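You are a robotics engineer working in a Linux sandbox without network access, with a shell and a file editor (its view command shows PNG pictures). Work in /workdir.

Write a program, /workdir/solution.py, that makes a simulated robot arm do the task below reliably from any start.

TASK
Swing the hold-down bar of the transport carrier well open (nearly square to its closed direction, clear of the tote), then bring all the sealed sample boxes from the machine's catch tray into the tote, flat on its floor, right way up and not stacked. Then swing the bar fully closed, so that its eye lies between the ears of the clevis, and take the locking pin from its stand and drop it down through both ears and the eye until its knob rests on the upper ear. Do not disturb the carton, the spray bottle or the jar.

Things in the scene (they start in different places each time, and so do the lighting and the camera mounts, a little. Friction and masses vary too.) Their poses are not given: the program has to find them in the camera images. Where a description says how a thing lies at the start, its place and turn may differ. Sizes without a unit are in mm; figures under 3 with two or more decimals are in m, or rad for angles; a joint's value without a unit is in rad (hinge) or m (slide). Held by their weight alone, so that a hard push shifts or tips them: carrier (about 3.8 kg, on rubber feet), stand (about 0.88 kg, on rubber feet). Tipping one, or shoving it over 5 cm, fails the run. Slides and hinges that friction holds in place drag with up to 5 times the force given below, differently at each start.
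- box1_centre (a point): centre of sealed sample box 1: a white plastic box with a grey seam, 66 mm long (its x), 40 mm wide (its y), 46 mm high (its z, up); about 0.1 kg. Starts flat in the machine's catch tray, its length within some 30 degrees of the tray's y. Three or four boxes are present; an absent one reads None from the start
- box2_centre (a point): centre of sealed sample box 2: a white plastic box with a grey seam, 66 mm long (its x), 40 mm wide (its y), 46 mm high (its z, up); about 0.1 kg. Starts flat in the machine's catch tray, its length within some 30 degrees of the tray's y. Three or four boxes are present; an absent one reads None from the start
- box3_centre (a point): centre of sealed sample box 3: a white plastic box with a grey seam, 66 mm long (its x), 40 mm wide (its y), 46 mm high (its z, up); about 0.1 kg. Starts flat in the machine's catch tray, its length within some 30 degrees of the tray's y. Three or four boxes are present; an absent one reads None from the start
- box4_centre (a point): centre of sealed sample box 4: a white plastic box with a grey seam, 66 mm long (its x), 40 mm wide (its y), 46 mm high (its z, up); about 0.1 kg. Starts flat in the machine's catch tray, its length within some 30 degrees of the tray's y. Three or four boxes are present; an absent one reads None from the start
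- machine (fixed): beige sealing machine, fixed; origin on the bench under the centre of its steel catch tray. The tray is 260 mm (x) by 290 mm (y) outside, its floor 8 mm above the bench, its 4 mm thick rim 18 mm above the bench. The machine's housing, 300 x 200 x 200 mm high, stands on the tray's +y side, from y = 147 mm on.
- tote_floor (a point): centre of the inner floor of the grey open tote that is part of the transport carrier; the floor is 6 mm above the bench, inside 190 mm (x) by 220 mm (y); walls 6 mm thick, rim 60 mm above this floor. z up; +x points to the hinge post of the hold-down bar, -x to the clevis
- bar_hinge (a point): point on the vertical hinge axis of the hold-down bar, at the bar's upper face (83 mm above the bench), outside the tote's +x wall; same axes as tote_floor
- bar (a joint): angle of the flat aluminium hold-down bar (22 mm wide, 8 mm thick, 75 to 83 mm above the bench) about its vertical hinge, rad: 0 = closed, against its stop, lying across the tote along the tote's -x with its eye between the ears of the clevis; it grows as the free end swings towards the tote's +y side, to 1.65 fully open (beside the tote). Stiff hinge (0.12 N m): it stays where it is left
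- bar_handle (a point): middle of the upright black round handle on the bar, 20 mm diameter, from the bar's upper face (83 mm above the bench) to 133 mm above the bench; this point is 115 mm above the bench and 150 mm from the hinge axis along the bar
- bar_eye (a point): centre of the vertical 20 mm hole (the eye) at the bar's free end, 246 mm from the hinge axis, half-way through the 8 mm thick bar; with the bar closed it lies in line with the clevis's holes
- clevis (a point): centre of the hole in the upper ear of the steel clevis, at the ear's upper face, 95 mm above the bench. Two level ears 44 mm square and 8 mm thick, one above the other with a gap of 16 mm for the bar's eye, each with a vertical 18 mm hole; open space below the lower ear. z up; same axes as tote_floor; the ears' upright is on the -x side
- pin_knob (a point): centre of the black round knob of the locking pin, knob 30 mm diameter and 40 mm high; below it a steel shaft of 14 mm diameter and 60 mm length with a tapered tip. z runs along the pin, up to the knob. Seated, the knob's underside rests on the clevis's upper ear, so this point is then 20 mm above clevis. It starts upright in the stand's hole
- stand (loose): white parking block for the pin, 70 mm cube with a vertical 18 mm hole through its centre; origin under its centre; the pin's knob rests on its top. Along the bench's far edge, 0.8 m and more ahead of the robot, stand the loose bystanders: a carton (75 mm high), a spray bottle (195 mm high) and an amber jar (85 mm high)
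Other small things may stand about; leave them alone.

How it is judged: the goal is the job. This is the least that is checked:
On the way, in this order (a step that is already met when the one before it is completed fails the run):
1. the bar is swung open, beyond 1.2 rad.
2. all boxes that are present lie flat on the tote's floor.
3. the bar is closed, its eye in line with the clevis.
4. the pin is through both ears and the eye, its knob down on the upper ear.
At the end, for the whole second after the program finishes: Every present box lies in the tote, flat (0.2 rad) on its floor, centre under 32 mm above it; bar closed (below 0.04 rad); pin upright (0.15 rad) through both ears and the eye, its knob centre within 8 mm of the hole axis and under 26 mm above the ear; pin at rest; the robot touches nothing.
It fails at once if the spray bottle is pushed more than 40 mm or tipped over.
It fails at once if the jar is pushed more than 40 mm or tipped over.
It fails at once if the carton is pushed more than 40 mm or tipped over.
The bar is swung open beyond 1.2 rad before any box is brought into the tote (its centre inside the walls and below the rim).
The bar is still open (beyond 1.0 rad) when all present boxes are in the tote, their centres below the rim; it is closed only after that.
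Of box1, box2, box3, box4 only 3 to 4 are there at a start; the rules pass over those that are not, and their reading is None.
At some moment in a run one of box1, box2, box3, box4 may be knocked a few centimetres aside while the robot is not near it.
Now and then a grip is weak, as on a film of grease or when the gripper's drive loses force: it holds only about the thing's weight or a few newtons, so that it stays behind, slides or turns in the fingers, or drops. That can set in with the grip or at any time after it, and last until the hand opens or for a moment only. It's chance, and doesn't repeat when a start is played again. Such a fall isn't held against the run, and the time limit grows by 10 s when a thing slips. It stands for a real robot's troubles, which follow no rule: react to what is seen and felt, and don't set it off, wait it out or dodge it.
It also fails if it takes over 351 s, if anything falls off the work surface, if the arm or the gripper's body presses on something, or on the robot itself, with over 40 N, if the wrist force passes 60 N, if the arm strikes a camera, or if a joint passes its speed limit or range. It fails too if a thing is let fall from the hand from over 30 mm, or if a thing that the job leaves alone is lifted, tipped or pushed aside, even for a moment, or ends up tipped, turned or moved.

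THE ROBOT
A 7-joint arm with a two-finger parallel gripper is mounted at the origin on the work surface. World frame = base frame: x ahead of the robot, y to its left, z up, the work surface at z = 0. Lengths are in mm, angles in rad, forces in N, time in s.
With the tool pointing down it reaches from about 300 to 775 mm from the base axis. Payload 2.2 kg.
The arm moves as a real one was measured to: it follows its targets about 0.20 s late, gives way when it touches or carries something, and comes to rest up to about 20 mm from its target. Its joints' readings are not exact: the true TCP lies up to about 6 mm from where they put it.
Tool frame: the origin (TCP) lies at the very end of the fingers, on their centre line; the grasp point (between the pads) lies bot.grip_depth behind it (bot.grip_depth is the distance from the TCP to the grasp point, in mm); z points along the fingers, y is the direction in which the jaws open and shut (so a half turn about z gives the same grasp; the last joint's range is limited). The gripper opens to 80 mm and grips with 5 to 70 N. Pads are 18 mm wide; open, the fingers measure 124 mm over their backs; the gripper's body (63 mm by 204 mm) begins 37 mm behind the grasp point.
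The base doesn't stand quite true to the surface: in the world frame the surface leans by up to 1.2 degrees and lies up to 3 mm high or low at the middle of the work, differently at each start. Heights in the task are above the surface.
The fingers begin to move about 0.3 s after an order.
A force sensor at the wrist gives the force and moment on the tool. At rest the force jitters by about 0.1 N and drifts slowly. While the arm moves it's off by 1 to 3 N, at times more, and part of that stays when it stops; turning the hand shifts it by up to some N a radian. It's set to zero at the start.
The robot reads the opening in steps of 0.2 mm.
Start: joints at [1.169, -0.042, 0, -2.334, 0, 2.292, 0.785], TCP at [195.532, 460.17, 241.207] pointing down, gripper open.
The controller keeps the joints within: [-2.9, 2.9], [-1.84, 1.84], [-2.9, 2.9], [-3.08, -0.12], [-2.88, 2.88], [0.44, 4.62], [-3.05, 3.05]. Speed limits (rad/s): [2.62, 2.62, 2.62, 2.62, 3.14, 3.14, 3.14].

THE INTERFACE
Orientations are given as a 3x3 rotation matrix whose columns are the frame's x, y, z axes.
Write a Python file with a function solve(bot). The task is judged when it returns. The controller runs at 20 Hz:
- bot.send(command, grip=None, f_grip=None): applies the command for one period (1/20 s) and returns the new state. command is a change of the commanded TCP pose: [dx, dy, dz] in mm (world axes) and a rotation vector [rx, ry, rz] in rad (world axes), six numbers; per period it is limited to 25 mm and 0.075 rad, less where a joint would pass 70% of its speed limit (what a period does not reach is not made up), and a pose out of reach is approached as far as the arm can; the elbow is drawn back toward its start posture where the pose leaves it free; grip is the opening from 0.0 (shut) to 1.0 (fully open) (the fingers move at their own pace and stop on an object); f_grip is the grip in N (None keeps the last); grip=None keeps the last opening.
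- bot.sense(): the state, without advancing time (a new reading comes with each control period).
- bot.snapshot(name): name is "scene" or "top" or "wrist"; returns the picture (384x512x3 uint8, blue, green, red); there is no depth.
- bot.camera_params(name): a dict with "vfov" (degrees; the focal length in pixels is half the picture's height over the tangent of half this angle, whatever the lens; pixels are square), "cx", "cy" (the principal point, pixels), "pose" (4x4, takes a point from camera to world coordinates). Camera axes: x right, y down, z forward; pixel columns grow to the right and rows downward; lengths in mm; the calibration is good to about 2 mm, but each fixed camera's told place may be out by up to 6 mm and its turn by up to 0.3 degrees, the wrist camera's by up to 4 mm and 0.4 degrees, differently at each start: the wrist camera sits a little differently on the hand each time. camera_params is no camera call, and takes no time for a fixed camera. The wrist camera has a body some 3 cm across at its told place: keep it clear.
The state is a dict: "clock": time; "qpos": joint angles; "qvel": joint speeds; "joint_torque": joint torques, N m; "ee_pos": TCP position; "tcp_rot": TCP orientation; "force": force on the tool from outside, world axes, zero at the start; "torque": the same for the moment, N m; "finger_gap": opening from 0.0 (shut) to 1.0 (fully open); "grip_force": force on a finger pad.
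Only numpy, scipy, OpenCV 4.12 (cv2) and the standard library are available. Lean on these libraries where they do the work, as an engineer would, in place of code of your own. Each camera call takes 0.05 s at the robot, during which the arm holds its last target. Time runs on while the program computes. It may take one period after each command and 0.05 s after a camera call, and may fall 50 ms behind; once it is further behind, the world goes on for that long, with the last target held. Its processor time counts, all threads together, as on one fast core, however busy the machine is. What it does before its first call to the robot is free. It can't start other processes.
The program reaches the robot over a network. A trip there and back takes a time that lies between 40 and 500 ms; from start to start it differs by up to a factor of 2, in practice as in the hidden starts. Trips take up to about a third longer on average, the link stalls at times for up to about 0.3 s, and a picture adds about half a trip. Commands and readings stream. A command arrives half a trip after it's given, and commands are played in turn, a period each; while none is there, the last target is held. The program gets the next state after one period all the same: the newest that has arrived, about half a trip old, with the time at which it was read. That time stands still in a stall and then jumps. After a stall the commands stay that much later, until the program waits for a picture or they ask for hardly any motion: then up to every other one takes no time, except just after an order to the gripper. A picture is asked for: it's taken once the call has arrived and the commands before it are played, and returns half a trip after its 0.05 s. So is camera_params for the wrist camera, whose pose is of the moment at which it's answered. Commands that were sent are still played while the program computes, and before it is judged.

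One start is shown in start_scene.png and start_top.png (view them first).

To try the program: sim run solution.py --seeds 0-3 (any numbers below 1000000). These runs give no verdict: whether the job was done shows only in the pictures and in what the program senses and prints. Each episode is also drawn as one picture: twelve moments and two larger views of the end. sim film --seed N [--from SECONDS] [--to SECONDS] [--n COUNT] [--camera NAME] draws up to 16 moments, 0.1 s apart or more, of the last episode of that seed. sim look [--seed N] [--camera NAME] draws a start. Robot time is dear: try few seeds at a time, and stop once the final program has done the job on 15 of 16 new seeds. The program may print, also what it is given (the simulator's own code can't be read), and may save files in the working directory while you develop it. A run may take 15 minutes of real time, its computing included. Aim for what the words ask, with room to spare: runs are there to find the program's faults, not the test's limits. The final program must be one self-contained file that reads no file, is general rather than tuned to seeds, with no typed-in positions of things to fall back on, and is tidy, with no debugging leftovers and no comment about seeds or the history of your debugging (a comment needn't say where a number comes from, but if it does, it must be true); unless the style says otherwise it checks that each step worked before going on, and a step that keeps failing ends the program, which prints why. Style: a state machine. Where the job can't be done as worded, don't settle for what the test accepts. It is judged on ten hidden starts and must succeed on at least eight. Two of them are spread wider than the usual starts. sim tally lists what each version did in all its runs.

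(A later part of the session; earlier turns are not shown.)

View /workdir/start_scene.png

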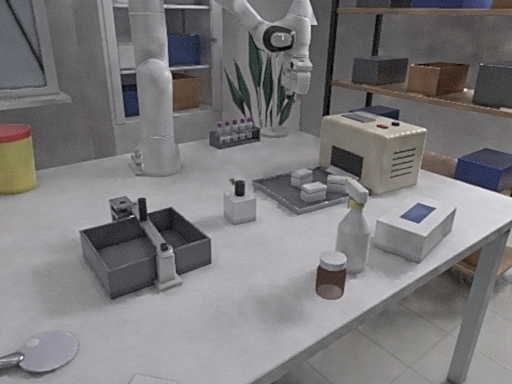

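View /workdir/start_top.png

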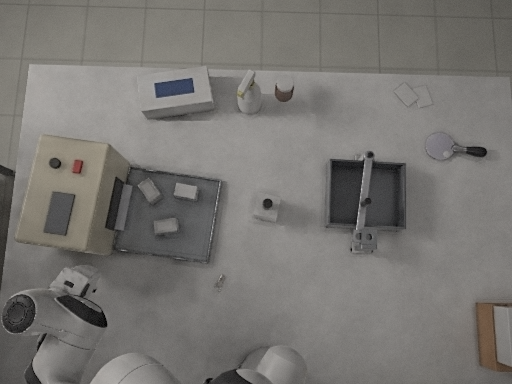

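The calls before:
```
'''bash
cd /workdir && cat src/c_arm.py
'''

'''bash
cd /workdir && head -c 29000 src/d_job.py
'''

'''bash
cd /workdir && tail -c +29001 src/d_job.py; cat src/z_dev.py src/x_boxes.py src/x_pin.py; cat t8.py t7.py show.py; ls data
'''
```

```text


# ---------------------------------------------------------------- the arm

PERIOD = 0.05
TURN_SPEED = 1.3
BUMP_FORCE = 28.0
ALL_AXES, SIDEWAYS = np.ones(6), np.array([1, 1, 0, 1, 1, 1])


class StepFailed(Exception):
    """A step did not work; the state machine decides what to try next."""


class Dropped(StepFailed):
    """The fingers closed on nothing while they should hold something."""


class Arm:
    """Streams targets to the robot and trims away the arm's sag and friction."""

    def __init__(self, bot):
        self.bot = bot
        self.state = self.earlier = bot.sense()
        self.command = self.hand
        self.start_rotation = self.hand[:3, :3]
        self.target = np.r_[self.hand[:3, 3], yaw_of(self.hand), 0.0]
        self.trim = np.zeros(6)
        self.focus = np.zeros(3)        # the point in the tool frame whose error is trimmed
        self.quiet = 0.0                # time since the target last moved
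        self.opening, self.squeeze = OPEN, 20.0
        self.least_gap = None           # set while something is held
        self.trips, self.rest_readings, self.force_bias = [], [], np.zeros(3)
        self.lens = bot.camera_params("wrist")
        self.receive(bot.sense())
        self.mount = inv(self.hand) @ self.lens["pose"]

    @property
    def hand(self):
        return rigid(self.state["tcp_rot"], self.state["ee_pos"])

    @property
    def gap(self):
        return self.state["finger_gap"] * OPEN

    @property
    def force(self):
        """Force on the tool, less the sensor's offset, which turns with the hand."""
        return self.state["force"] - (self.state["tcp_rot"] - self.start_rotation) @ self.force_bias

    @property
    def lag(self):
        """Time from a command until its effect shows in the readings."""
        return 0.2 + np.median(self.trips or [0.4])

    @property
    def feel_speed(self):
        """A speed at which a contact is felt before it gets hard."""
        return min(60.0, 27 / self.lag)

    @property
    def holding(self):
        return self.least_gap is not None

    @property
    def still(self):
        """Whether the hand is at rest; the elbow may still be drifting."""
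        now, before = self.state, self.earlier
        moved = norm(now["ee_pos"] - before["ee_pos"]) + 200 * norm(now["tcp_rot"] - before["tcp_rot"])
        return np.abs(now["qvel"]).max() < 0.02 or moved < 5 * (now["clock"] - before["clock"])

    def receive(self, state):
        if state["clock"] > self.state["clock"]:
            self.earlier = self.state
        self.state = state

    def error(self):
        goal, hand = hand_pose(self.target), self.hand
        return np.r_[apply(goal, self.focus) - apply(hand, self.focus), rotvec_of(goal[:3, :3] @ hand[:3, :3].T)]

    def tick(self, steer=0):
        """One control period towards the target; steer selects the error axes to trim away."""
        limit = np.repeat([25, 0.07], 3)
        self.trim = np.clip(self.trim + steer * self.error() * 0.6 * PERIOD / self.lag, -limit, limit)
        goal = hand_pose(self.target)
        shift = goal[:3, 3] + self.trim[:3] - self.command[:3, 3]
        turn = rotvec_of(rotation(self.trim[3:]) @ goal[:3, :3] @ self.command[:3, :3].T)
        shift, turn = shift / max(1, norm(shift) / 24), turn / max(1, norm(turn) / 0.072)
        self.command = rigid(rotation(turn) @ self.command[:3, :3], self.command[:3, 3] + shift)
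        self.quiet += PERIOD
        self.receive(self.bot.send(np.r_[shift, turn], grip=self.opening / OPEN, f_grip=self.squeeze))
        if self.holding and self.gap < self.least_gap:
            self.least_gap = None
            raise Dropped("it slipped out of the fingers")

    def wait(self, seconds, steer=0, until=None):
        for _ in range(round(seconds / PERIOD)):
            self.tick(steer)
            if until is not None and until():
                return True
        return False

    def follow(self, waypoints, speeds, steer=0, until=None, fade=False):
        """Pass through waypoints, each leg at its speed. True if `until` stopped the motion."""
        points = np.vstack([self.target, waypoints])
        legs = np.diff(points, axis=0)
        last_joint = np.abs(legs[:, 3] - np.diff(azimuth(points.T)))
        turns = np.maximum(norm(legs[:, 3:], axis=1), 0.8 * last_joint)
        times = np.maximum(norm(legs[:, :3], axis=1) / speeds, turns / TURN_SPEED)
        if np.abs(points[:, 4]).max() > 0.3:        # a leaned hand needs faster joints
            times = np.maximum(times, np.maximum(norm(legs[:, :3], axis=1) / 180, 2.2 * turns / TURN_SPEED))
        times = np.r_[0, np.cumsum(times + 1e-6)]
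        window = np.hanning(10)[1:-1]
        clock = np.arange(1 - len(window), np.ceil(times[-1] / PERIOD) + len(window)) * PERIOD
        path = np.column_stack([np.convolve(np.interp(clock, times, column), window / window.sum(), "valid")
                                for column in points.T])
        pushing = norm(self.force)
        for target in path:
            self.target, self.quiet = target, 0.0
            self.trim *= 0.95 if fade else 1
            self.tick(steer)
            if until is not None and until():
                return True
            if norm(self.force) > max(BUMP_FORCE, pushing + 10):
                self.give_way()
                raise StepFailed("the hand met something")
        return False

    def give_way(self):
        """Take the present position as the target, which relieves a contact."""
        self.target[:3] = self.hand[:3, 3]
        self.trim[:3], self.quiet = 0, 0.0
        self.arrive()

    def arrive(self, steer=0, until=None):
        """Wait for the arm to catch up with its target. True if `until` cut that short."""
        for _ in range(round((self.lag + 1.0) / PERIOD)):
            if self.quiet > self.lag + 0.3 or (self.quiet > self.lag and self.still):
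                break
            if self.wait(PERIOD, steer, until):
                return True
        return False

    def resync(self):
        """Make up for commands that the controller cut short, which show as a large error at rest."""
        hand, command = self.hand, self.command
        if (self.still and (norm(hand[:3, 3] - command[:3, 3]) > 16
                            or norm(rotvec_of(hand[:3, :3] @ command[:3, :3].T)) > 0.075)):
            trace("resync", hand[:3, 3] - command[:3, 3], rotvec_of(hand[:3, :3] @ command[:3, :3].T))
            self.command, self.trim, self.quiet = hand, np.zeros(6), 0.0
            return True
        return False

    def settle(self, tolerance, steer=ALL_AXES):
        """Trim until the position is within tolerance along the steered axes."""
        def there():
            off = self.error() * steer
            return norm(off[:3]) < tolerance and norm(off[3:]) < 0.04

        self.arrive()
        if self.resync():
            self.arrive()
        if not there() and not self.wait(4.0, steer, there) and norm((self.error() * steer)[:3]) > tolerance + 3:
            raise StepFailed("the hand does not get to its place")

    def descend(self, heights, speeds, force, steer=SIDEWAYS):
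        """Go straight down through the heights; True if an upward force stopped the hand."""
        rest, readings = self.force[2], [0.0]

        def touching():
            readings.append(self.force[2] - rest)
            return min(readings[-2:]) > force

        goals = [np.r_[self.target[:2], z, self.target[3:]] for z in heights]
        return self.follow(goals, np.array(speeds), steer, touching) or self.arrive(steer, touching)

    def lower_onto(self, grasp, tolerance):
        """Bring the open fingers down round a thing."""
        self.settle(tolerance + 0.5, SIDEWAYS)
        if self.descend([grasp[2]], [self.feel_speed], 8):
            self.give_way()
            raise StepFailed("the fingers met something on the way down")
        self.settle(tolerance)

    def unload(self):
        """Stop pressing down."""
        self.target[2] = self.hand[2, 3] - self.trim[2] - 1

    def open_to(self, gap):
        self.least_gap, self.opening, self.focus = None, gap, np.zeros(3)
        self.wait(self.lag + 2.0, until=lambda: abs(self.gap - gap) < 2.5)

    def grip(self, force, least, most):
        """Close the fingers and check that they stop between two gaps."""
        before, gaps = self.gap, {}
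        self.opening, self.squeeze = 0.0, force

        def stopped():
            gaps[self.state["clock"]] = self.gap
            recent = list(gaps.values())[-4:]
            return len(recent) == 4 and np.ptp(recent) < 0.5 and self.gap < before - 2

        self.wait(self.lag + 2.5, until=stopped)
        if not least < self.gap < most:
            raise StepFailed(f"the fingers stopped at {self.gap:.0f} mm")
        self.least_gap = least - 5

    def take(self, force, least, most, rise, speed):
        """Grip a thing and raise it. If the grip is felt to fail, set it back and grip anew."""
        grasp, gap = self.target, self.opening
        for _ in range(3):
            self.grip(force, least, most)
            if not self.follow([raised(grasp, rise)], speed, until=lambda: self.state["grip_force"] < 0.3 * force):
                return
            print("          the grip is weak: gripping again")
            self.least_gap = None
            self.follow([grasp], speed)
            self.arrive()
            if self.gap < least:
                raise Dropped("it stayed behind")
            self.open_to(gap)
        raise StepFailed("the grip stays weak")

    def look(self, mask=True):
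        """A wrist picture, taken with the arm at rest."""
        for _ in range(6):
            self.wait(max(0.1, 0.6 - self.quiet))
            image = self.bot.snapshot("wrist")
            self.receive(self.bot.sense())
            if self.still and not self.resync():
                break
        self.quiet = np.inf
        if not self.holding:
            self.learn_force_bias()
        return self.view_of(image, mask)

    def view_of(self, image, mask=True):
        view = View(image, self.lens, self.hand @ self.mount, self.hand)
        for side in (-1, 1) if mask else ():
            view.mask(apply(self.hand, finger_points(self.gap - 3, side)))
        return view

    def look_from_top(self):
        params = self.bot.camera_params("top")
        return View(self.bot.snapshot("top"), params, np.asarray(params["pose"]))

    def learn_force_bias(self):
        self.rest_readings.append((self.state["tcp_rot"] - self.start_rotation, self.state["force"]))
        turns, forces = (np.concatenate(column) for column in zip(*self.rest_readings))
        self.force_bias = np.linalg.solve(turns.T @ turns + 0.01 * np.eye(3), turns.T @ forces)

    def time_the_link(self):
        before = self.bot.sense()["clock"]
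        self.bot.camera_params("wrist")
        self.receive(self.bot.sense())
        self.trips.append(float(np.clip(self.state["clock"] - before, 0.04, 0.7)))
```

```text


# ---------------------------------------------------------------- the job

BAR_OPEN = 1.56
BAR_PITCH = 0.25        # leans the hand away from the things along the bench's far edge
BOX_GRIP, BAR_GRIP, PIN_GRIP = 35.0, 40.0, 40.0
GRIP_DEPTH = 19.0       # of the finger tips below a box's top
KNOB_DEPTH = 8.0        # of the finger tips below the knob's centre
PIN_GAP = 52.0
PIN_PITCH = 0.72        # half of the turn that stands a fallen pin up
TRIES, MOST_VISITS = 6, 20


class GiveUp(Exception):
    """There is nothing left to try."""


def places_round(point):
    """Places from which to look for a thing that fell at a point, nearest first."""
    places = [point + apply(pose(yaw=azimuth(point) + k * np.pi / 3), [170, 0, 0]) for k in (2, 4, 1, 5, 3, 0)]
    return [point] + [place for place in places if 280 < norm(place[:2]) < 780]


@dataclass
class Move:
    """How one box is to be taken, and where it goes."""
    box: Box
    grasp: np.ndarray       # hand target
    gap: float              # opening of the fingers on the way down
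    width: float            # of the box between the fingers
    merit: float
    load: np.ndarray        # points on the box in the tool frame
    place: np.ndarray = None        # the point on which it is set down
    release: np.ndarray = None      # hand target for that
    to_tote: bool = False


class Job:
    """The state machine: each state is a method that returns the next state."""

    def __init__(self, bot):
        self.arm = Arm(bot)
        self.carrier = self.machine = self.stand = self.knob = None
        self.bar, self.bar_known = 0.0, True
        self.total = 3                  # boxes in the scene: at least three
        self.tumbled = False            # whether a box may have fallen over
        self.stowed, self.loose = [], []
        self.move = self.pin_in_hand = self.dropped_at = None
        self.setback = self.interrupted = None
        self.searched = []              # places where a lost box was sought in vain

    def run(self):
        state, visits, failures = self.survey, Counter(), Counter()
        while state is not None:
            name = state.__name__
            print(f"{self.arm.state['clock']:6.1f} s  {name}")
            visits[name] += 1
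            try:
                if visits[name] > MOST_VISITS:
                    raise GiveUp(f"{name} came round {MOST_VISITS} times without the job getting done")
                state = state()
            except StepFailed as failure:
                print(f"          {name} failed: {failure}")
                failures[name] += 1
                self.setback = (state, failure)
                if failures[name] >= TRIES:
                    print(f"Giving up: {name} failed {TRIES} times.")
                    return
                state = self.recover
            except GiveUp as reason:
                print(f"Giving up: {reason}.")
                return
        print(f"Done after {self.arm.state['clock']:.0f} s.")

    def recover(self):
        """After a failure: stop, lift the hand clear and go on from a fresh look."""
        arm, (state, failure) = self.arm, self.setback
        state = self.interrupted = self.interrupted if state == self.recover else state
        if isinstance(failure, Dropped) and state not in (self.open_bar, self.close_bar):
            self.dropped_at = arm.hand[:3, 3]
        arm.arrive()
        carrying = arm.holding and state not in (self.open_bar, self.close_bar)
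        if arm.opening == 0 and not carrying:
            arm.open_to(min(OPEN, max(arm.gap, 30) + 14))
        arm.follow([raised(arm.target, max(0, 170 - arm.target[2]))], 120, fade=True)
        if state in (self.open_bar, self.close_bar):
            self.bar_known = False
        if state in (self.carry_box, self.return_box):
            return self.return_box if carrying else self.seek_box
        if state == self.insert_pin:
            return state if carrying else self.check_pin
        if state in (self.check_pin, self.seek_pin, self.pick_pin) and carrying:
            return self.insert_pin
        return self.choose_box if state == self.pick_box else state

    # ------------------------------------------------------------ getting about

    def obstacles(self, without=None):
        bar = bar_pose(self.carrier, self.bar)
        found = [(self.machine, part) for part in MACHINE_PARTS]
        found += [(self.carrier, part) for part in CARRIER_PARTS]
        found += [(bar, part) for part in BAR_PARTS + [HANDLE_PART]]
        found += [(box.frame, box.part) for box in self.stowed + self.loose if box is not without]
        found += [(self.stand, STAND_PART)]
        found += [(self.knob, KNOB_PART)] if self.knob is not None else []
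        return found + [(pose(), (790, 1100, -250, 450, 0, 200))]

    def travel(self, goal, load=None, speed=430.0):
        """Go up, across and down to a goal, on the lowest and shortest route that is clear.

        A load (points in the tool frame) is kept from passing over the stand where that can be done.
        """
        arm, goal = self.arm, np.array(goal, float)
        start, gap = arm.target, max(arm.gap, arm.opening)
        obstacles = self.obstacles() + [(self.bench_under(goal), FLOOR_PART)]

        def room(targets):
            points = [robot_points(target, gap) for target in targets]
            if load is not None:
                points += [apply(hand_pose(target), load) for target in targets]
            return clearance(np.vstack(points), obstacles)

        def sampled(route):
            return [a + (b - a) * t for a, b in zip(route, route[1:])
                    for t in np.linspace(0, 1, int(norm((b - a) * [1, 1, 1, 130, 130]) / 25) + 2)]

        across = np.array([start[1] - goal[1], goal[0] - start[0]])
        routes = []
        for height in (0, 125, 145, 175, 210, 250, 310):
            for aside in (0, -0.2, 0.2, -0.35, 0.35) if load is not None else (0,):
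                a, b = raised(start, max(0, height - start[2])), raised(goal, max(0, height - goal[2]))
                via = (a + b) / 2 + np.r_[aside * across, 0, 0, 0]
                cruise = sampled([a, via, b])
                cost = max(a[2], b[2]) + height + 0.2 * norm(via - a) + 0.2 * norm(b - via)
                if load is not None:
                    cost += 4 * max(0, 85 - min(norm(t[:2] - self.stand[:2, 3]) for t in cruise))
                if aside == 0 or 330 < norm(via[:2]) < 700:
                    routes.append((cost, len(routes), [a, via, b], cruise))
        needed = min(22, room([raised(start, 100)]) - 2, room([raised(goal, 100)]) - 2)
        routes.sort()
        a, via, b = next((route for _, _, route, cruise in routes if room(cruise) > needed), routes[-1][2])
        arm.follow([a, via, b, goal], np.array([0.5, 1, 1, 0.5]) * speed, fade=True)

    def look_at(self, point, yaw, height):
        """Wrist picture of a point on the bench, with the fingers open and at a height above it."""
        self.arm.opening = OPEN
        ahead = (0.2 * height - 50) * np.array([np.cos(yaw), np.sin(yaw), 0])
        spot = np.asarray(point) + ahead + [0, 0, height]
        spot[:2] *= np.clip(norm(spot[:2]), 320, 700) / norm(spot[:2])
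        self.travel(np.r_[spot, within_wrist_range(spot, yaw), 0])
        return self.arm.look()

    def update_carrier(self, view, rough=False):
        angles = np.arange(0, 1.66, 0.01) if rough else self.bar + span(0.16, 0.008)
        carrier, bar, score = fit_carrier(view, self.carrier, angles, rough)
        trace("carrier", view, carrier, bar, score)
        if score < 0.25:
            raise StepFailed("the carrier's bar is not where it was expected")
        self.carrier, self.bar, self.bar_known = carrier, bar, True

    # ------------------------------------------------------------ first look

    def survey(self):
        arm = self.arm
        for _ in range(3):
            arm.time_the_link()
        top = arm.look_from_top()
        first = arm.look(mask=False)
        self.carrier, self.bar = rough_carrier(top)
        self.machine = rough_machine(top)
        self.stand = rough_stand(top, self.carrier, self.machine)
        trace("top", top, self.carrier, self.bar, self.machine, self.stand)
        if self.stand is None or match(top, CARRIER, self.carrier) < 0.25:
            raise StepFailed("the top camera does not show the carrier and the stand")
        self.knob = self.stand @ pose((0, 0, STAND_TOP + 20))

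        centre = self.carrier[:3, 3] + [-20, 25, 300]
        arm.follow([raised(arm.target, 50), np.r_[400, 100, 300, 1.5, 0],
                    np.r_[centre, yaw_of(self.carrier) + np.pi / 2, 0]], np.array([250, 430, 430]))
        second = arm.look(mask=False)
        told = arm.mount
        arm.mount = calibrate_mount([first, second], inv(first.hand) @ first.camera)
        trace("mount", first, second, told, arm.mount)
        self.update_carrier(arm.view_of(second.image), rough=True)
        return self.open_bar

    # ------------------------------------------------------------ the bar

    def on_handle(self, angle, height=HANDLE_TOP - 21):
        """Hand target on the handle, with the jaws along the bar."""
        bar = bar_pose(self.carrier, angle)
        point = apply(bar, [-HANDLE_RADIUS, -3, height])
        return np.r_[point, yaw_of(self.carrier) + np.pi / 2 - angle, BAR_PITCH]

    def grip_handle(self):
        arm = self.arm
        if not self.bar_known:
            self.update_carrier(self.look_at(self.carrier[:3, 3], yaw_of(self.carrier) + np.pi / 2, 330), rough=True)
        arm.opening = 50.0
        self.travel(raised(self.on_handle(self.bar), 85))
        self.update_carrier(arm.look())
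        grasp = self.on_handle(self.bar)
        arm.follow([raised(grasp, 35)], 160)
        arm.lower_onto(grasp, 2.5)
        arm.grip(BAR_GRIP, 16, 25)

    def swing_bar(self, angle):
        self.arm.follow([self.on_handle(a) for a in np.linspace(self.bar, angle, 30)[1:]], 80)
        self.bar = angle

    def leave_handle(self):
        """Let go, rise and measure where the bar stands."""
        self.arm.open_to(45.0)
        self.arm.follow([raised(self.arm.target, 30), raised(self.on_handle(self.bar), 85)], 160, fade=True)
        self.update_carrier(self.arm.look())

    def open_bar(self):
        self.grip_handle()
        self.swing_bar(BAR_OPEN)
        self.arm.arrive()
        self.leave_handle()
        if self.bar < 1.45:
            raise StepFailed(f"the bar stands at {self.bar:.2f} rad")
        return self.choose_box

    def close_bar(self):
        arm = self.arm
        self.grip_handle()
        self.swing_bar(0.0)

        def on_stop():
            return arm.force @ self.carrier[:3, 1] > 8

        if not arm.follow([self.on_handle(a) for a in (-0.05, -0.1, -0.15)], 6 / arm.lag, until=on_stop):
            arm.arrive(until=on_stop)
        self.leave_handle()
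        if self.bar > 0.012:
            raise StepFailed(f"the bar stands at {self.bar:.3f} rad")
        return self.pick_pin

    # ------------------------------------------------------------ planning a box's move

    def grasps(self, box, pitches=(0.0,), shifts=(0.0,), twists=(0.0,), lean=0.3):
        """Reachable grasps of a box, best first, with their clearance as merit."""
        obstacles = self.obstacles(without=box)
        floor = box.centre[2] - box.size[2] / 2
        obstacles.append((pose((0, 0, floor)), FLOOR_PART))
        obstacles = [(T, part) for T, part in obstacles if clearance(box.centre[None], [(T, part)]) < 300]
        moves, body = [], apply(box.frame, hull_points(box.part, 12))
        for quarter, pitch, shift, twist in itertools.product(range(4), pitches, shifts, twists):
            width, length = box.size[1 - quarter % 2], box.size[quarter % 2]
            if twist and width > 50:
                continue
            frame = box.frame @ pose(yaw=quarter * np.pi / 2)
            point = apply(frame, [shift * (length / 2 - 12) + 9 * np.sin(pitch), 0, box.size[2] / 2 - GRIP_DEPTH])
            grasp = np.r_[point, within_wrist_range(point, yaw_of(frame) + twist), pitch]
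            if not reachable(grasp, lean):
                continue
            gap = min(OPEN, width + 18 + 30 * abs(twist))
            room = min(column_clearance(grasp, gap, obstacles),
                       clearance(apply(hand_pose(grasp), HAND_POINTS), [(box.frame, box.part)]) + 3)
            moves.append(Move(box, grasp, gap, width, room, apply(inv(hand_pose(grasp)), body)))
        return sorted(moves, key=lambda move: -move.merit)

    @staticmethod
    def release_at(move, place, yaw, pitch):
        """Hand target that sets the held box down on a point."""
        yaw = within_wrist_range(place, yaw)
        load = apply(hand_pose([0, 0, 0, yaw, pitch]), move.load)
        return np.r_[place - np.r_[load[:, :2].mean(0), load[:, 2].min()], yaw, pitch]

    def tote_place(self, move):
        """Give the move a place in the tote, in a 2 by 2 layout if that leaves room."""
        obstacles = [(T, part) for T, part in self.obstacles(without=move.box) if T is not self.machine]
        best = -np.inf
        for dxs, dys in (([0], span(4, 4)), (span(24, 12), span(28, 7))):
            for sx, sy, dx, dy in itertools.product((1, -1), (-1, 1), dxs, dys):
                place = apply(self.carrier, [sx * 45 + dx, sy * 45 + dy, TOTE_FLOOR])
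                if any(norm(box.centre[:2] - place[:2]) < 48 for box in self.stowed):
                    continue
                release = self.release_at(move, place, yaw_of(self.carrier), move.grasp[4])
                room = column_clearance(release, min(OPEN, move.width + 11), obstacles, move.load)
                merit = min(room, 9) - 0.05 * np.hypot(dx, dy) + 0.3 * sx - 0.1 * sy
                if room > 5 and merit > best:
                    best, move.place, move.release, move.to_tote = merit, place, release, True
            if best > -np.inf:
                return True
        return False

    def tray_place(self, move, turn=0.0):
        """Give the move a free place in the tray, from which the box is easy to take again."""
        obstacles = [(T, part) for T, part in self.obstacles(without=move.box) if T is not self.carrier]
        options, best = [], 5
        for x, y, k in itertools.product((-65, 0, 65), (-85, -45, -5), range(8)):
            place = apply(self.machine, [x, y, TRAY_FLOOR])
            release = self.release_at(move, place, yaw_of(self.machine) + k * np.pi / 4, move.grasp[4] + turn)
            cost = abs(release[3] - move.grasp[3]) + 0.01 * (abs(x) + abs(y + 55))
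            if move.box.rest != UPRIGHT and not turn:       # its top must face where the hand can come from
                top = pose(yaw=release[3] - move.grasp[3])[:3, :3] @ move.box.top
                cost += 10 * max(0, -top @ place / norm(place)) + 4 * max(0, top @ self.machine[:3, 1])
            if reachable(release, max(0.3, outward_lean(move.grasp) if not turn else 0)):
                options.append((cost, place, release))
        for _, place, release in sorted(options, key=lambda option: option[0]):
            room = column_clearance(release, min(OPEN, move.width + 14), obstacles, move.load)
            if room > best:
                best, move.place, move.release, move.to_tote = room, place, release, False
            if room > 16:
                break
        return best > 5

    def direct_move(self, boxes):
        """The best move of an upright box straight into the tote, or None."""
        moves = [move for box in boxes if box.rest == UPRIGHT
                 for move in self.grasps(box, shifts=(0, -0.4, 0.4)) if move.merit > 6]
        for move in moves:
            off_centre = norm(move.grasp[:2] - move.box.centre[:2])
            move.merit = (min(move.merit, 14) - 6 * (move.width > 50) - 0.5 * off_centre
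                          - 0.8 * abs(move.grasp[3] - self.arm.target[3]))
        return next(filter(self.tote_place, sorted(moves, key=lambda m: -m.merit)[:4]), None)

    def righting_move(self, box):
        """A move that turns a fallen box a quarter towards upright, or None."""
        for move in self.grasps(box, pitches=(-0.6, 0.8)):
            turn = -np.sign(move.grasp[4]) * 1.4
            towards = box.top @ [np.cos(move.grasp[3]), np.sin(move.grasp[3]), 0]
            if move.merit > 5 and (box.rest == UPSIDE_DOWN or towards * turn > 1) and self.tray_place(move, turn):
                return move
        return None

    def shunting_move(self, box):
        """A move of an awkwardly placed box to a free spot of the tray, or None."""
        moves = self.grasps(box, (0, 0.25, 0.45, 0.65, -0.25, -0.5), (0, -0.8, 0.8), (0, -0.3, 0.3), lean=0.65)
        moves = [move for move in moves if move.merit > 2]
        for move in moves:
            twist = abs(wrap(move.grasp[3] - yaw_of(box.frame), np.pi / 2))
            off_centre = norm(move.grasp[:2] - box.centre[:2])
            lean = 2 * abs(move.grasp[4]) + 6 * max(0, outward_lean(move.grasp) - 0.15)
            move.merit = min(move.merit, 10) - 10 * twist - lean - 0.1 * off_centre
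        return next(filter(self.tray_place, sorted(moves, key=lambda m: -m.merit)[:4]), None)

    def plan(self, boxes):
        move = self.direct_move(boxes)
        for box in sorted(boxes, key=lambda b: b.rest):
            if move is None and box.rest != UPRIGHT:
                move = self.righting_move(box)
            if move is None:
                move = self.shunting_move(box)
        if move is None:
            raise StepFailed("no box can be grasped with enough room")
        trace("plan", move.grasp, move.release, move.width, move.to_tote, move.merit)
        return move

    # ------------------------------------------------------------ the boxes

    def over_tray(self, point):
        x, y, _ = apply(inv(self.machine), point)
        return abs(x) < 122 and abs(y) < 137

    def over_tote(self, point):
        x, y, _ = apply(inv(self.carrier), point)
        return abs(x) < 95 and abs(y) < 110

    def bench_under(self, point):
        """A frame on the bench below a point, its height taken from the things nearby."""
        known = np.array([self.machine[:3, 3], self.carrier[:3, 3]])
        weights = 1 / (norm(known[:, :2] - point[:2], axis=1) + 1)
        return pose((point[0], point[1], np.average(known[:, 2], weights=weights)))

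    @property
    def missing(self):
        return len(self.loose + self.stowed) < self.total

    def choose_box(self):
        """Look over the tray and plan the next move."""
        if len(self.stowed) >= 4 and not self.loose:
            return self.close_bar
        view = self.look_at(apply(self.machine, [5, -15, 0]), yaw_of(self.machine), 310)
        machine = locate(view, TRAY, self.machine, 24, 0.05, span(12, 4), step=2)
        if match(view, TRAY, machine) < 0.25:
            raise StepFailed("the tray is not where it was expected")
        self.machine = machine
        floor, xs, ys = machine @ pose((0, 0, TRAY_FLOOR)), span(108, 3), span(120, 3)
        elsewhere = [box for box in self.loose if not self.over_tray(box.centre)]
        boxes = find_boxes(view, floor, xs, ys)
        if len(boxes + elsewhere + self.stowed) < self.total or self.tumbled:
            boxes = find_boxes(view, floor, xs, ys, range(4), count=8)
        trace("tray", view, machine, boxes)
        self.loose = boxes + elsewhere
        self.total = min(4, max(self.total, len(self.loose + self.stowed)))
        if self.missing:
            self.searched.append("tray")
            return self.seek_box
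        self.searched, self.tumbled = [], any(box.rest != UPRIGHT for box in self.loose)
        if not self.loose:
            return self.close_bar
        self.move = self.plan(self.loose)
        return self.pick_box

    def pick_box(self):
        """Measure the box again from close by, then grip it."""
        arm, move = self.arm, self.move
        box = move.box
        arm.opening = move.gap
        self.travel(raised(move.grasp, 100) - np.r_[70 * hand_pose(move.grasp)[:2, 2], 0, 0, 0])
        view = arm.look()
        floor = box.frame @ pose((0, 0, -box.size[2] / 2))
        others = [(BOXES[b.rest], b.frame) for b in self.loose + self.stowed if b is not box]
        others.append((CARRIER, self.carrier))
        heights = [0] if move.grasp[4] else span(8, 2)      # a leaned hand sees no side face to tell the height by
        for rests, least in (([box.rest], 0.7), (range(4), 0.35)):
            seen = find_boxes(view, floor, span(10, 2), span(10, 2), rests, others, 1, heights, least)
            if seen:
                break
        trace("box", view, box, seen)
        turn = wrap(yaw_of(seen[0].frame) - yaw_of(floor), np.pi) if seen else np.inf
        if abs(turn) > 0.15 or seen[0].rest != box.rest:
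            self.loose, self.tumbled = [other for other in self.loose if other is not box] + seen, True
            raise StepFailed("the box is not as it was seen before")
        move.grasp = move.grasp + np.r_[seen[0].centre - box.centre, turn, 0]
        box.frame = pose(seen[0].centre, yaw_of(floor) + turn)

        arm.follow([raised(move.grasp, GRIP_DEPTH + 14)], 200)
        arm.lower_onto(move.grasp, 2.5)
        move.load = apply(inv(arm.hand) @ box.frame, hull_points(box.part, 12))
        move.load[:, 1] -= move.load[:, 1].mean()
        self.loose.remove(box)
        arm.take(BOX_GRIP, move.width - 4, move.width + 12, 30, 70)
        return self.carry_box

    def carry_box(self):
        """Lift the box, carry it over and set it down by feel."""
        arm, move = self.arm, self.move
        release = self.release_at(move, move.place, *move.release[3:])
        self.travel(raised(release, 78 if move.to_tote else 45), move.load, 300)
        arm.settle(3.5, SIDEWAYS)
        touched = arm.descend([release[2] + 6, release[2] - 11], [arm.feel_speed, 28], 4.5)
        height = arm.hand[2, 3] - release[2]
        trace("set down", touched, height, arm.force, arm.error(), arm.gap)
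        arm.unload()
        if height > GRIP_DEPTH + 3:
            raise StepFailed("the box met something before it was down")
        arm.open_to(min(OPEN, arm.gap + 11))
        arm.follow([raised(arm.target, 55)], 160)
        return self.check_tote if move.to_tote else self.choose_box

    def return_box(self):
        """The box could not be set down: take it back to the tray, then see what is in the way."""
        if not self.tray_place(self.move):
            raise GiveUp("there is no room to put the box down")
        self.carry_box()
        return self.check_tote

    def check_tote(self):
        """See which boxes lie properly in the tote."""
        view = self.look_at(self.carrier[:3, 3], yaw_of(self.carrier), 260)
        self.update_carrier(view)
        boxes = boxes_in_tote(view, self.carrier, range(4) if self.tumbled else [UPRIGHT])
        if not self.tumbled and sum(box.score > 0.7 for box in boxes) != len(self.stowed) + 1:
            boxes = boxes_in_tote(view, self.carrier, range(4))
        trace("tote", view, self.carrier, boxes)
        self.stowed = [box for box in boxes if box.rest == UPRIGHT]
        self.loose = [box for box in self.loose if not self.over_tote(box.centre)]
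        self.loose += [box for box in boxes if box.rest != UPRIGHT]
        if self.bar < 1.3:
            return self.open_bar
        return self.choose_box

    def seek_box(self):
        """Look for a missing box where it fell, then in ever wider circles."""
        self.tumbled = True
        origin = self.machine[:3, 3] if self.dropped_at is None else self.dropped_at
        near, *farther = places_round(origin)
        for place in [near, "tray", "tote", *farther]:
            if not isinstance(place, str):
                place = "tote" if self.over_tote(place) else "tray" if self.over_tray(place) else tuple(place)
            if place in self.searched:
                continue
            self.searched.append(place)
            if place == "tray":
                return self.choose_box
            if place == "tote":
                self.check_tote()
            else:
                self.search_bench(np.array(place))
            if not self.missing:
                return self.choose_box
        raise GiveUp("a box is missing and cannot be found")

    def search_bench(self, place):
        floor = self.bench_under(place)
        view = self.look_at(floor[:3, 3], azimuth(place), 310)
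        hiding = [(CARRIER, self.carrier), (STAND, self.stand)]
        boxes = find_boxes(view, floor @ pose((0, 0, 2)), span(125, 3), span(150, 3), range(4), hiding, 8)
        trace("seek", view, floor, boxes)
        for box in boxes:
            body = apply(box.frame, hull_points(box.part) * 0.7)
            if (not self.over_tray(box.centre) and not self.over_tote(box.centre)
                    and clearance(body, self.obstacles()) > -3 and self.missing):
                self.loose.append(box)

    # ------------------------------------------------------------ the pin

    def pick_pin(self):
        view = self.look_at(self.stand[:3, 3], yaw_of(self.carrier), 200)
        stand, knob = fit_stand(view, self.stand)
        trace("stand", view, stand, knob, match(view, KNOB, knob), knob_is_there(view, knob))
        if not knob_is_there(view, knob):
            self.knob = None
            return self.seek_pin
        self.stand = stand
        return self.take_knob(knob)

    def take_knob(self, knob):
        """Grip the upright pin by its knob and draw it out of its hole."""
        arm = self.arm
        self.knob = None
        point = knob[:3, 3] - [0, 0, KNOB_DEPTH]
        grasps = [np.r_[point, within_wrist_range(point, yaw_of(self.carrier) + turn), 0]
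                  for turn in (0, 0.4, -0.4, 0.8, -0.8, 1.3)]
        grasp = max(grasps, key=lambda g: min(9, column_clearance(g, PIN_GAP, self.obstacles())))
        arm.opening = PIN_GAP
        self.travel(raised(grasp, 42))
        arm.lower_onto(grasp, 1.8)
        self.take_pin(pose(knob[:3, 3], grasp[3]), 35)

        view = arm.look()
        slid = pin_slide(view, self.pin_in_hand)
        trace("lifted", view, slid)
        if slid > 6 or arm.state["grip_force"] < 0.3 * PIN_GRIP:
            arm.descend([grasp[2]], [40], 6)
            arm.unload()
            arm.open_to(PIN_GAP)
            raise StepFailed("the pin slides in the fingers")
        arm.follow([raised(arm.target, 45)], 60, SIDEWAYS)
        return self.insert_pin

    def take_pin(self, pin, rise):
        self.pin_in_hand = inv(self.arm.hand) @ pin
        self.pin_in_hand[1, 3] = 0
        self.arm.take(PIN_GRIP, 26, 34, rise, 40)

    def seek_pin(self):
        """Find the fallen pin and take it with the hand leaned, so that it can be turned upright."""
        for place in places_round(self.stand[:3, 3] if self.dropped_at is None else self.dropped_at):
            lying = self.look_for_pin(place, azimuth(place), 290)
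            if lying is not None:
                break
        else:
            raise GiveUp("the pin is missing and cannot be found")
        self.dropped_at = lying[:3, 3]
        closer = self.look_for_pin(apply(lying, [15, 0, 0]), azimuth(self.dropped_at), 170)
        lying = lying if closer is None else closer

        grasp = self.pin_grasp(lying, 0, PIN_PITCH)
        if grasp is None:
            return self.shunt_pin(lying)
        self.take_lying_pin(lying, grasp)
        return self.insert_pin

    def pin_grasp(self, lying, turn, pitch):
        """Hand target on the knob of a lying pin, or None if there is no room or reach for it."""
        yaw = within_wrist_range(lying[:3, 3], yaw_of(lying) + turn)
        grasp = np.r_[(lying @ PIN_LYING)[:3, 3] + 7 * hand_pose([0, 0, 0, yaw, pitch])[:3, 2], yaw, pitch]
        return grasp if reachable(grasp) and column_clearance(grasp, 46, self.obstacles()) > 3 else None

    def take_lying_pin(self, lying, grasp):
        self.arm.opening = 46.0
        self.travel(raised(grasp, 45))
        self.arm.lower_onto(grasp, 2.0)
        self.take_pin(lying @ PIN_LYING, 70)

    def shunt_pin(self, lying):
        """Move the lying pin into the emptied tray, turned so that the leaned hand can take it."""
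        arm, place = self.arm, apply(self.machine, [0, -25, TRAY_FLOOR])
        for turn, heading in itertools.product((0, np.pi), (1.8, 2.3, -1.8, -2.3, 1.4)):
            goal = pose(place, azimuth(place) + heading)
            grasp, release = self.pin_grasp(lying, turn, 0), self.pin_grasp(goal, turn, 0)
            if all(target is not None for target in (grasp, release, self.pin_grasp(goal, 0, PIN_PITCH))):
                break
        else:
            raise GiveUp("the fallen pin lies where the hand cannot get at it")
        self.take_lying_pin(lying, grasp)
        self.travel(raised(release, 40), apply(self.pin_in_hand, hull_points(SHAFT_PART)), 250)
        arm.descend([re
```

```text
lease[2] - 6], [30], 4)
        arm.unload()
        arm.open_to(PIN_GAP)
        self.dropped_at = place
        return self.seek_pin

    def look_for_pin(self, place, yaw, height):
        floor = self.bench_under(place) @ pose((0, 0, TRAY_FLOOR * self.over_tray(place)))
        view = self.look_at(floor[:3, 3], yaw, height)
        lying = find_lying_pin(view, floor)
        trace("lying", view, lying)
        return None if lying is None or self.over_tote(lying[:3, 3]) else lying

    def over_hole(self, height, yaw):
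        """Hand target that holds the pin upright with its tip at a height above the clevis."""
        axis = TOOL_DOWN @ self.pin_in_hand[:3, 2]
        hole, pitch = apply(self.carrier, [CLEVIS_X, 0, EAR_TOP + height]), np.arctan2(axis[0], axis[2])
        tip = apply(hand_pose([0, 0, 0, yaw, pitch]) @ self.pin_in_hand, PIN_TIP)
        return np.r_[hole - tip, within_wrist_range(hole, yaw), pitch]

    def tip_position(self):
        """The pin's tip relative to the hole in the upper ear."""
        return apply(inv(self.carrier) @ self.arm.hand @ self.pin_in_hand, PIN_TIP) - [CLEVIS_X, 0, EAR_TOP]

    def insert_pin(self):
        """Measure pin and clevis in one picture, then lower the pin until its knob is down."""
        arm, obstacles = self.arm, self.obstacles()
        seats = [self.over_hole(-60, yaw_of(self.carrier) + turn) for turn in (0, 0.8, -0.8, 1.57, -1.57, 2.3, -2.3)]
        *_, yaw, pitch = max(filter(reachable, seats), key=lambda t: min(8, column_clearance(t, PIN_GAP, obstacles)),
                             default=seats[0])
        back = (30 + 65 * min(pitch, 0)) * np.array([np.cos(yaw), np.sin(yaw), 0, 0, 0])
        self.travel(self.over_hole(40, yaw) - back, apply(self.pin_in_hand, hull_points(SHAFT_PART, 16)), 220)
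        view = arm.look()
        pin, score = fit_pin_in_hand(view, self.pin_in_hand)
        trace("pin", view, pin, score, self.pin_in_hand, pin[:3, 2])
        if score < 0.35:
            raise StepFailed("the pin is not seen in the fingers")
        self.pin_in_hand = pin
        for part in (SHAFT_PART, KNOB_PART):
            view.mask(apply(view.hand @ pin, hull_points(part)))
        self.update_carrier(view)

        def heights(*above_ear):
            return [self.over_hole(height, yaw)[2] for height in above_ear]

        arm.focus = apply(pin, PIN_TIP)
        arm.follow([self.over_hole(28, yaw)], 80)
        arm.settle(2.5, SIDEWAYS)
        if not arm.descend(heights(7), [20], 6):
            arm.settle(1.0, SIDEWAYS)
            trace("aimed", self.tip_position())
            arm.descend(heights(-10, -70), [15, 28], 10, 0.4 * SIDEWAYS)
        depth = -self.tip_position()[2]
        trace("inserted", self.tip_position(), arm.force)
        arm.unload()
        if depth < 44:
            arm.follow([self.over_hole(30, yaw)], 60)
            raise StepFailed(f"the pin stopped {depth:.0f} mm into the hole")
        arm.open_to(PIN_GAP)
        arm.follow([raised(arm.target, 35)], 120)
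        return self.check_pin

    def check_pin(self):
        """The job is done if the knob rests on the upper ear."""
        view = self.look_at(apply(self.carrier, [CLEVIS_X, 0, 0]), yaw_of(self.carrier), 215)
        self.update_carrier(view)
        seat = self.carrier @ pose((CLEVIS_X, 0, EAR_TOP + 20))
        found = guesses(view, KNOB, seat, 3.5, 0, [0, *range(8, 55, 3)], 0.9, 0.5)
        _, knob = max([(found[0][0] + 0.15, found[0][1])] + found, key=lambda f: f[0])
        off = apply(inv(seat), knob[:3, 3])
        trace("knob", view, knob, off, match(view, KNOB, knob))
        if not knob_is_there(view, knob):
            return self.pick_pin
        return self.take_knob(knob) if off[2] > 4 else None


def solve(bot):
    Job(bot).run()

import pickle as _pk, time as _tm, os as _os, traceback as _tb
_REC=[];_LOG=[];_J=[]
np.set_printoptions(precision=2,suppress=True,linewidth=200)
def _ser(a):
    if isinstance(a,View): return ('V',a.image,a.focal,a.centre,a.camera,a.hand,a.clear.copy())
    if isinstance(a,Box): return ('B',a.frame.copy(),a.rest,a.score)
    if isinstance(a,list): return [_ser(b) for b in a]
    return a.copy() if isinstance(a,np.ndarray) else a
def _fmt(a):
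    if isinstance(a,View): return ''
    if isinstance(a,Box): return 'B%d%s y%.2f s%.2f'%(a.rest,np.round(a.centre,1),yaw_of(a.frame),a.score)
    if isinstance(a,list): return ' '.join(_fmt(b) for b in a)
    if isinstance(a,np.ndarray) and a.shape==(4,4): return '%s y%.3f'%(np.round(a[:3,3],1),yaw_of(a))
    if isinstance(a,float): return '%.3f'%a
    return str(a)
def trace(name,*a):
    t=_J[0].arm.state['clock']
    _REC.append((name,t,[_ser(x) for x in a])); print('      .%.1f'%t,name,' | '.join(f for f in map(_fmt,a) if f))
def solve(bot):
    j=Job(bot);_J[:]=[j];tick=Arm.tick
    def t(self,*a,**k):
        try: return tick(self,*a,**k)
        finally:
            s=self.state;_LOG.append(np.r_[s['clock'],self.target,self.trim,s['ee_pos'],self.force,self.gap,s['grip_force'],s['qpos'],self.error()])
    Arm.tick=t
    try: j.run()
    except Exception: print(_tb.format_exc())
    Arm.tick=tick
    n='data/run_%d.pkl'%(int(_tm.time()*1000)%10**8); print('saved',n,'trips',j.arm.trips)
    _pk.dump((_REC,np.array(_LOG)),open(n,'wb'))

_cb=Job.choose_box;_st={'n':0}
def _lay(self):
    _st['n']+=1
    nxt=_cb(self)
    if _st['n'] in(1,2):
        for box in [b for b in self.loose if b.rest==0]:
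            for m in self.grasps(box,pitches=(-0.6,0.8)):
                if m.merit>6 and (m.width>50)==(_st['n']==1) and self.tray_place(m,-np.sign(m.grasp[4])*1.4):
                    self.move=m;print('TEST lay over',m.width);return self.pick_box
    return nxt
_lay.__name__='choose_box';Job.choose_box=_lay
Job.close_bar=lambda self:None

_ip=Job.insert_pin;_st={'n':0}
def _top(self):
    _st['n']+=1
    if _st['n']>1: return _ip(self)
    arm=self.arm;p=(self.stand[:3,3]+apply(self.carrier,[-190,0,0]))/2+[-40,0,0];p[2]=self.carrier[2,3]
    yaw=np.random.default_rng(int(abs(p[0]))).uniform(-1,2)
    self.travel(np.r_[p+[0,0,120],yaw,0.25],apply(self.pin_in_hand,hull_points(SHAFT_PART)),200)
    arm.descend([p[2]+60],[30],3);arm.unload();arm.wait(.5);arm.open_to(80);arm.wait(1)
    raise Dropped('TEST')
_top.__name__='insert_pin';Job.insert_pin=_top
def _skip(self): return self.close_bar
Job.open_bar=_skip
from show import *
R,L=load('data/run_17976413.pkl')
for n,t,a in R:
    if n=='box' and t>100:
        fl=a[1].frame@pose((0,0,-a[1].size[2]/2));print([(b.rest,round(b.score,2)) for r in range(4) for b in find_boxes(a[0],fl,span(10,2),span(10,2),[r],(),1,[0],.1)])
    if n=='tray' and t<100: print([(b.rest,round(b.score,2)) for b in find_boxes(a[0],a[1]@pose((0,0,8)),span(108,3),span(120,3),range(4),count=8,least=.3)])
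for f in('18195140','18214727'):
  R,L=load('data/run_%s.pkl'%f)
  for n,t,a in R:
    if n=='lying':
        p=a[0].on_plane(a[0].centre+[0,-40],0);l=find_lying_pin(a[0],pose((p[0],p[1],0 if p[1]>0 else -4)));print(t,None if l is None else (l[:3,3],round(match(a[0],PIN,l@PIN_LYING),2)))
from show import *
import glob,time
from multiprocessing import Pool
def f(fn):
    R,L=load(fn);o=[fn];M=None;bl=[]
    for n,t,a in R:
        t0=time.process_time();bs=[];ex=''
        if n=='top': M=a[3];C=a[1]
        if n=='carrier': C=a[1]
        if n=='tray':
            M=locate(a[0],TRAY,M,24,.05,span(12,4),step=2);bl=bs=find_boxes(a[0],M@pose((0,0,8)),span(108,3),span(120,3),least=.36)
        elif n=='tote':
            bs=find_boxes(a[0],a[1]@pose((0,0,6)),span(75,3),span(90,3),[0],[(CARRIER,a[1])],least=.38)
            br=lambda p:np.median(sample(a[0].grey,a[0].project(p)));ex=np.round([br(apply(b.frame,ring(12,23)))/br(apply(a[1],Shape(10).rect(-98,98,-113,113,66).points)) for b in bs],2)
        elif n=='box': bs=find_boxes(a[0],pose(np.r_[a[1].centre[:2],M[2,3]+8],yaw_of(a[1].frame)),span(10,2),span(10,2),[0],[(BOXES[0],b.frame) for b in bl if norm(b.centre-a[1].centre)>20 and b.score>.45],1,span(8,2),.2)
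        elif n=='stand': K=a[2];continue
        elif n=='lifted':
            E=[r[2][3] for r in R if r[0]=='pin' and r[1]>t][0];ex=pin_slide(a[0],E)
        elif n=='knob':
            g=guesses(a[0],KNOB,C@pose((CLEVIS_X,0,115)),3.5,0,[0,*range(8,55,3)],.9,.5);ex=np.round([x[0] for x in g[:8]],2),match(a[0],KNOB,g[0][1])
        else: continue
        o.append('[%s %.0f %s %s]'%(n,t,ex,' '.join('z%d %.2f'%(x.centre[2],x.score) for x in bs)))
    g=L[:,19];on=np.flatnonzero((g[1:]>30)&(g[:-1]<=30))+1;ev=[]
    for i in on:
        j=i
        while j<len(g) and g[j]>0.01: j+=1
        s=g[i:max(i+1,j-3)];k=np.flatnonzero(s<30)
        ev.append('%.0f:'%L[i,0]+('ok' if not len(k) else 'weak %.1f +%.1fs for %.1f/%.1f'%(np.median(s[k]),k[0]*.05,len(k)*.05,len(s)*.05)))
    return ' '.join(o)+'\n   GRIPS '+', '.join(ev)
for s in Pool(4).map(f,sys.argv[1:]): print(s)
import sys,pickle,lib
from lib import *
from dv import *
def des(a):
    if isinstance(a,tuple) and a[0]=='V':
        v=View(a[1],dict(vfov=np.degrees(2*np.arctan(192/a[2])),cx=a[3][0],cy=a[3][1]),a[4],a[5]);v.clear=a[6];return v
    if isinstance(a,tuple) and a[0]=='B': return Box(*a[1:])
    if isinstance(a,list): return [des(b) for b in a]
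    return a
def load(f):
    R,L=pickle.load(open(f,'rb'));return [(n,t,des(a)) for n,t,a in R],L
def pic(n,t,a,k=1.3):
    v=a[0];P=[]
    if n=='top': P=[(CARRIER,a[1]),(BAR,bar_pose(a[1],a[2])),(MACHINE_OUTLINE,a[3]),(STAND,a[4])]
    if n=='mount': v=a[1];v.camera=v.hand@a[3];P=[(PADS,v.hand)]
    if n=='carrier': P=[(CARRIER,a[1]),(BAR,bar_pose(a[1],a[2]))]
    if n=='tray': P=[(TRAY,a[1])]
    if n in('tray','tote','box','seek'): P+=[(BOXES[b.rest],b.frame) for b in a[2]]
    if n=='stand': P=[(STAND,a[1]),(KNOB,a[2])]
    if n=='pin': P=[(PIN,v.hand@a[1])]
    if n=='knob': P=[(KNOB,a[1])]
    im=draw(vars(lib),v,P,k=k);cv2.putText(im,'%s %.0f'%(n,t),(5,20),0,.7,(0,255,255),2);return im
if __name__=='__main__':
    R,L=load(sys.argv[1]);names=sys.argv[2].split(',');t0,t1=map(float,sys.argv[3:5]) if len(sys.argv)>3 else (0,999)
    ims=[pic(n,t,a) for n,t,a in R if a and isinstance(a[0],View) and (n in names or names==['all']) and t0<=t<=t1]
    cv2.imwrite('m.png',grid(ims,3))
probe0.pkl
run_16149228.pkl
run_16799226.pkl
run_16806634.pkl
run_16850008.pkl
run_17339859.pkl
run_17472428.pkl
run_17493127.pkl
run_17599411.pkl
run_17976413.pkl
run_18195140.pkl
run_18214727.pkl
```

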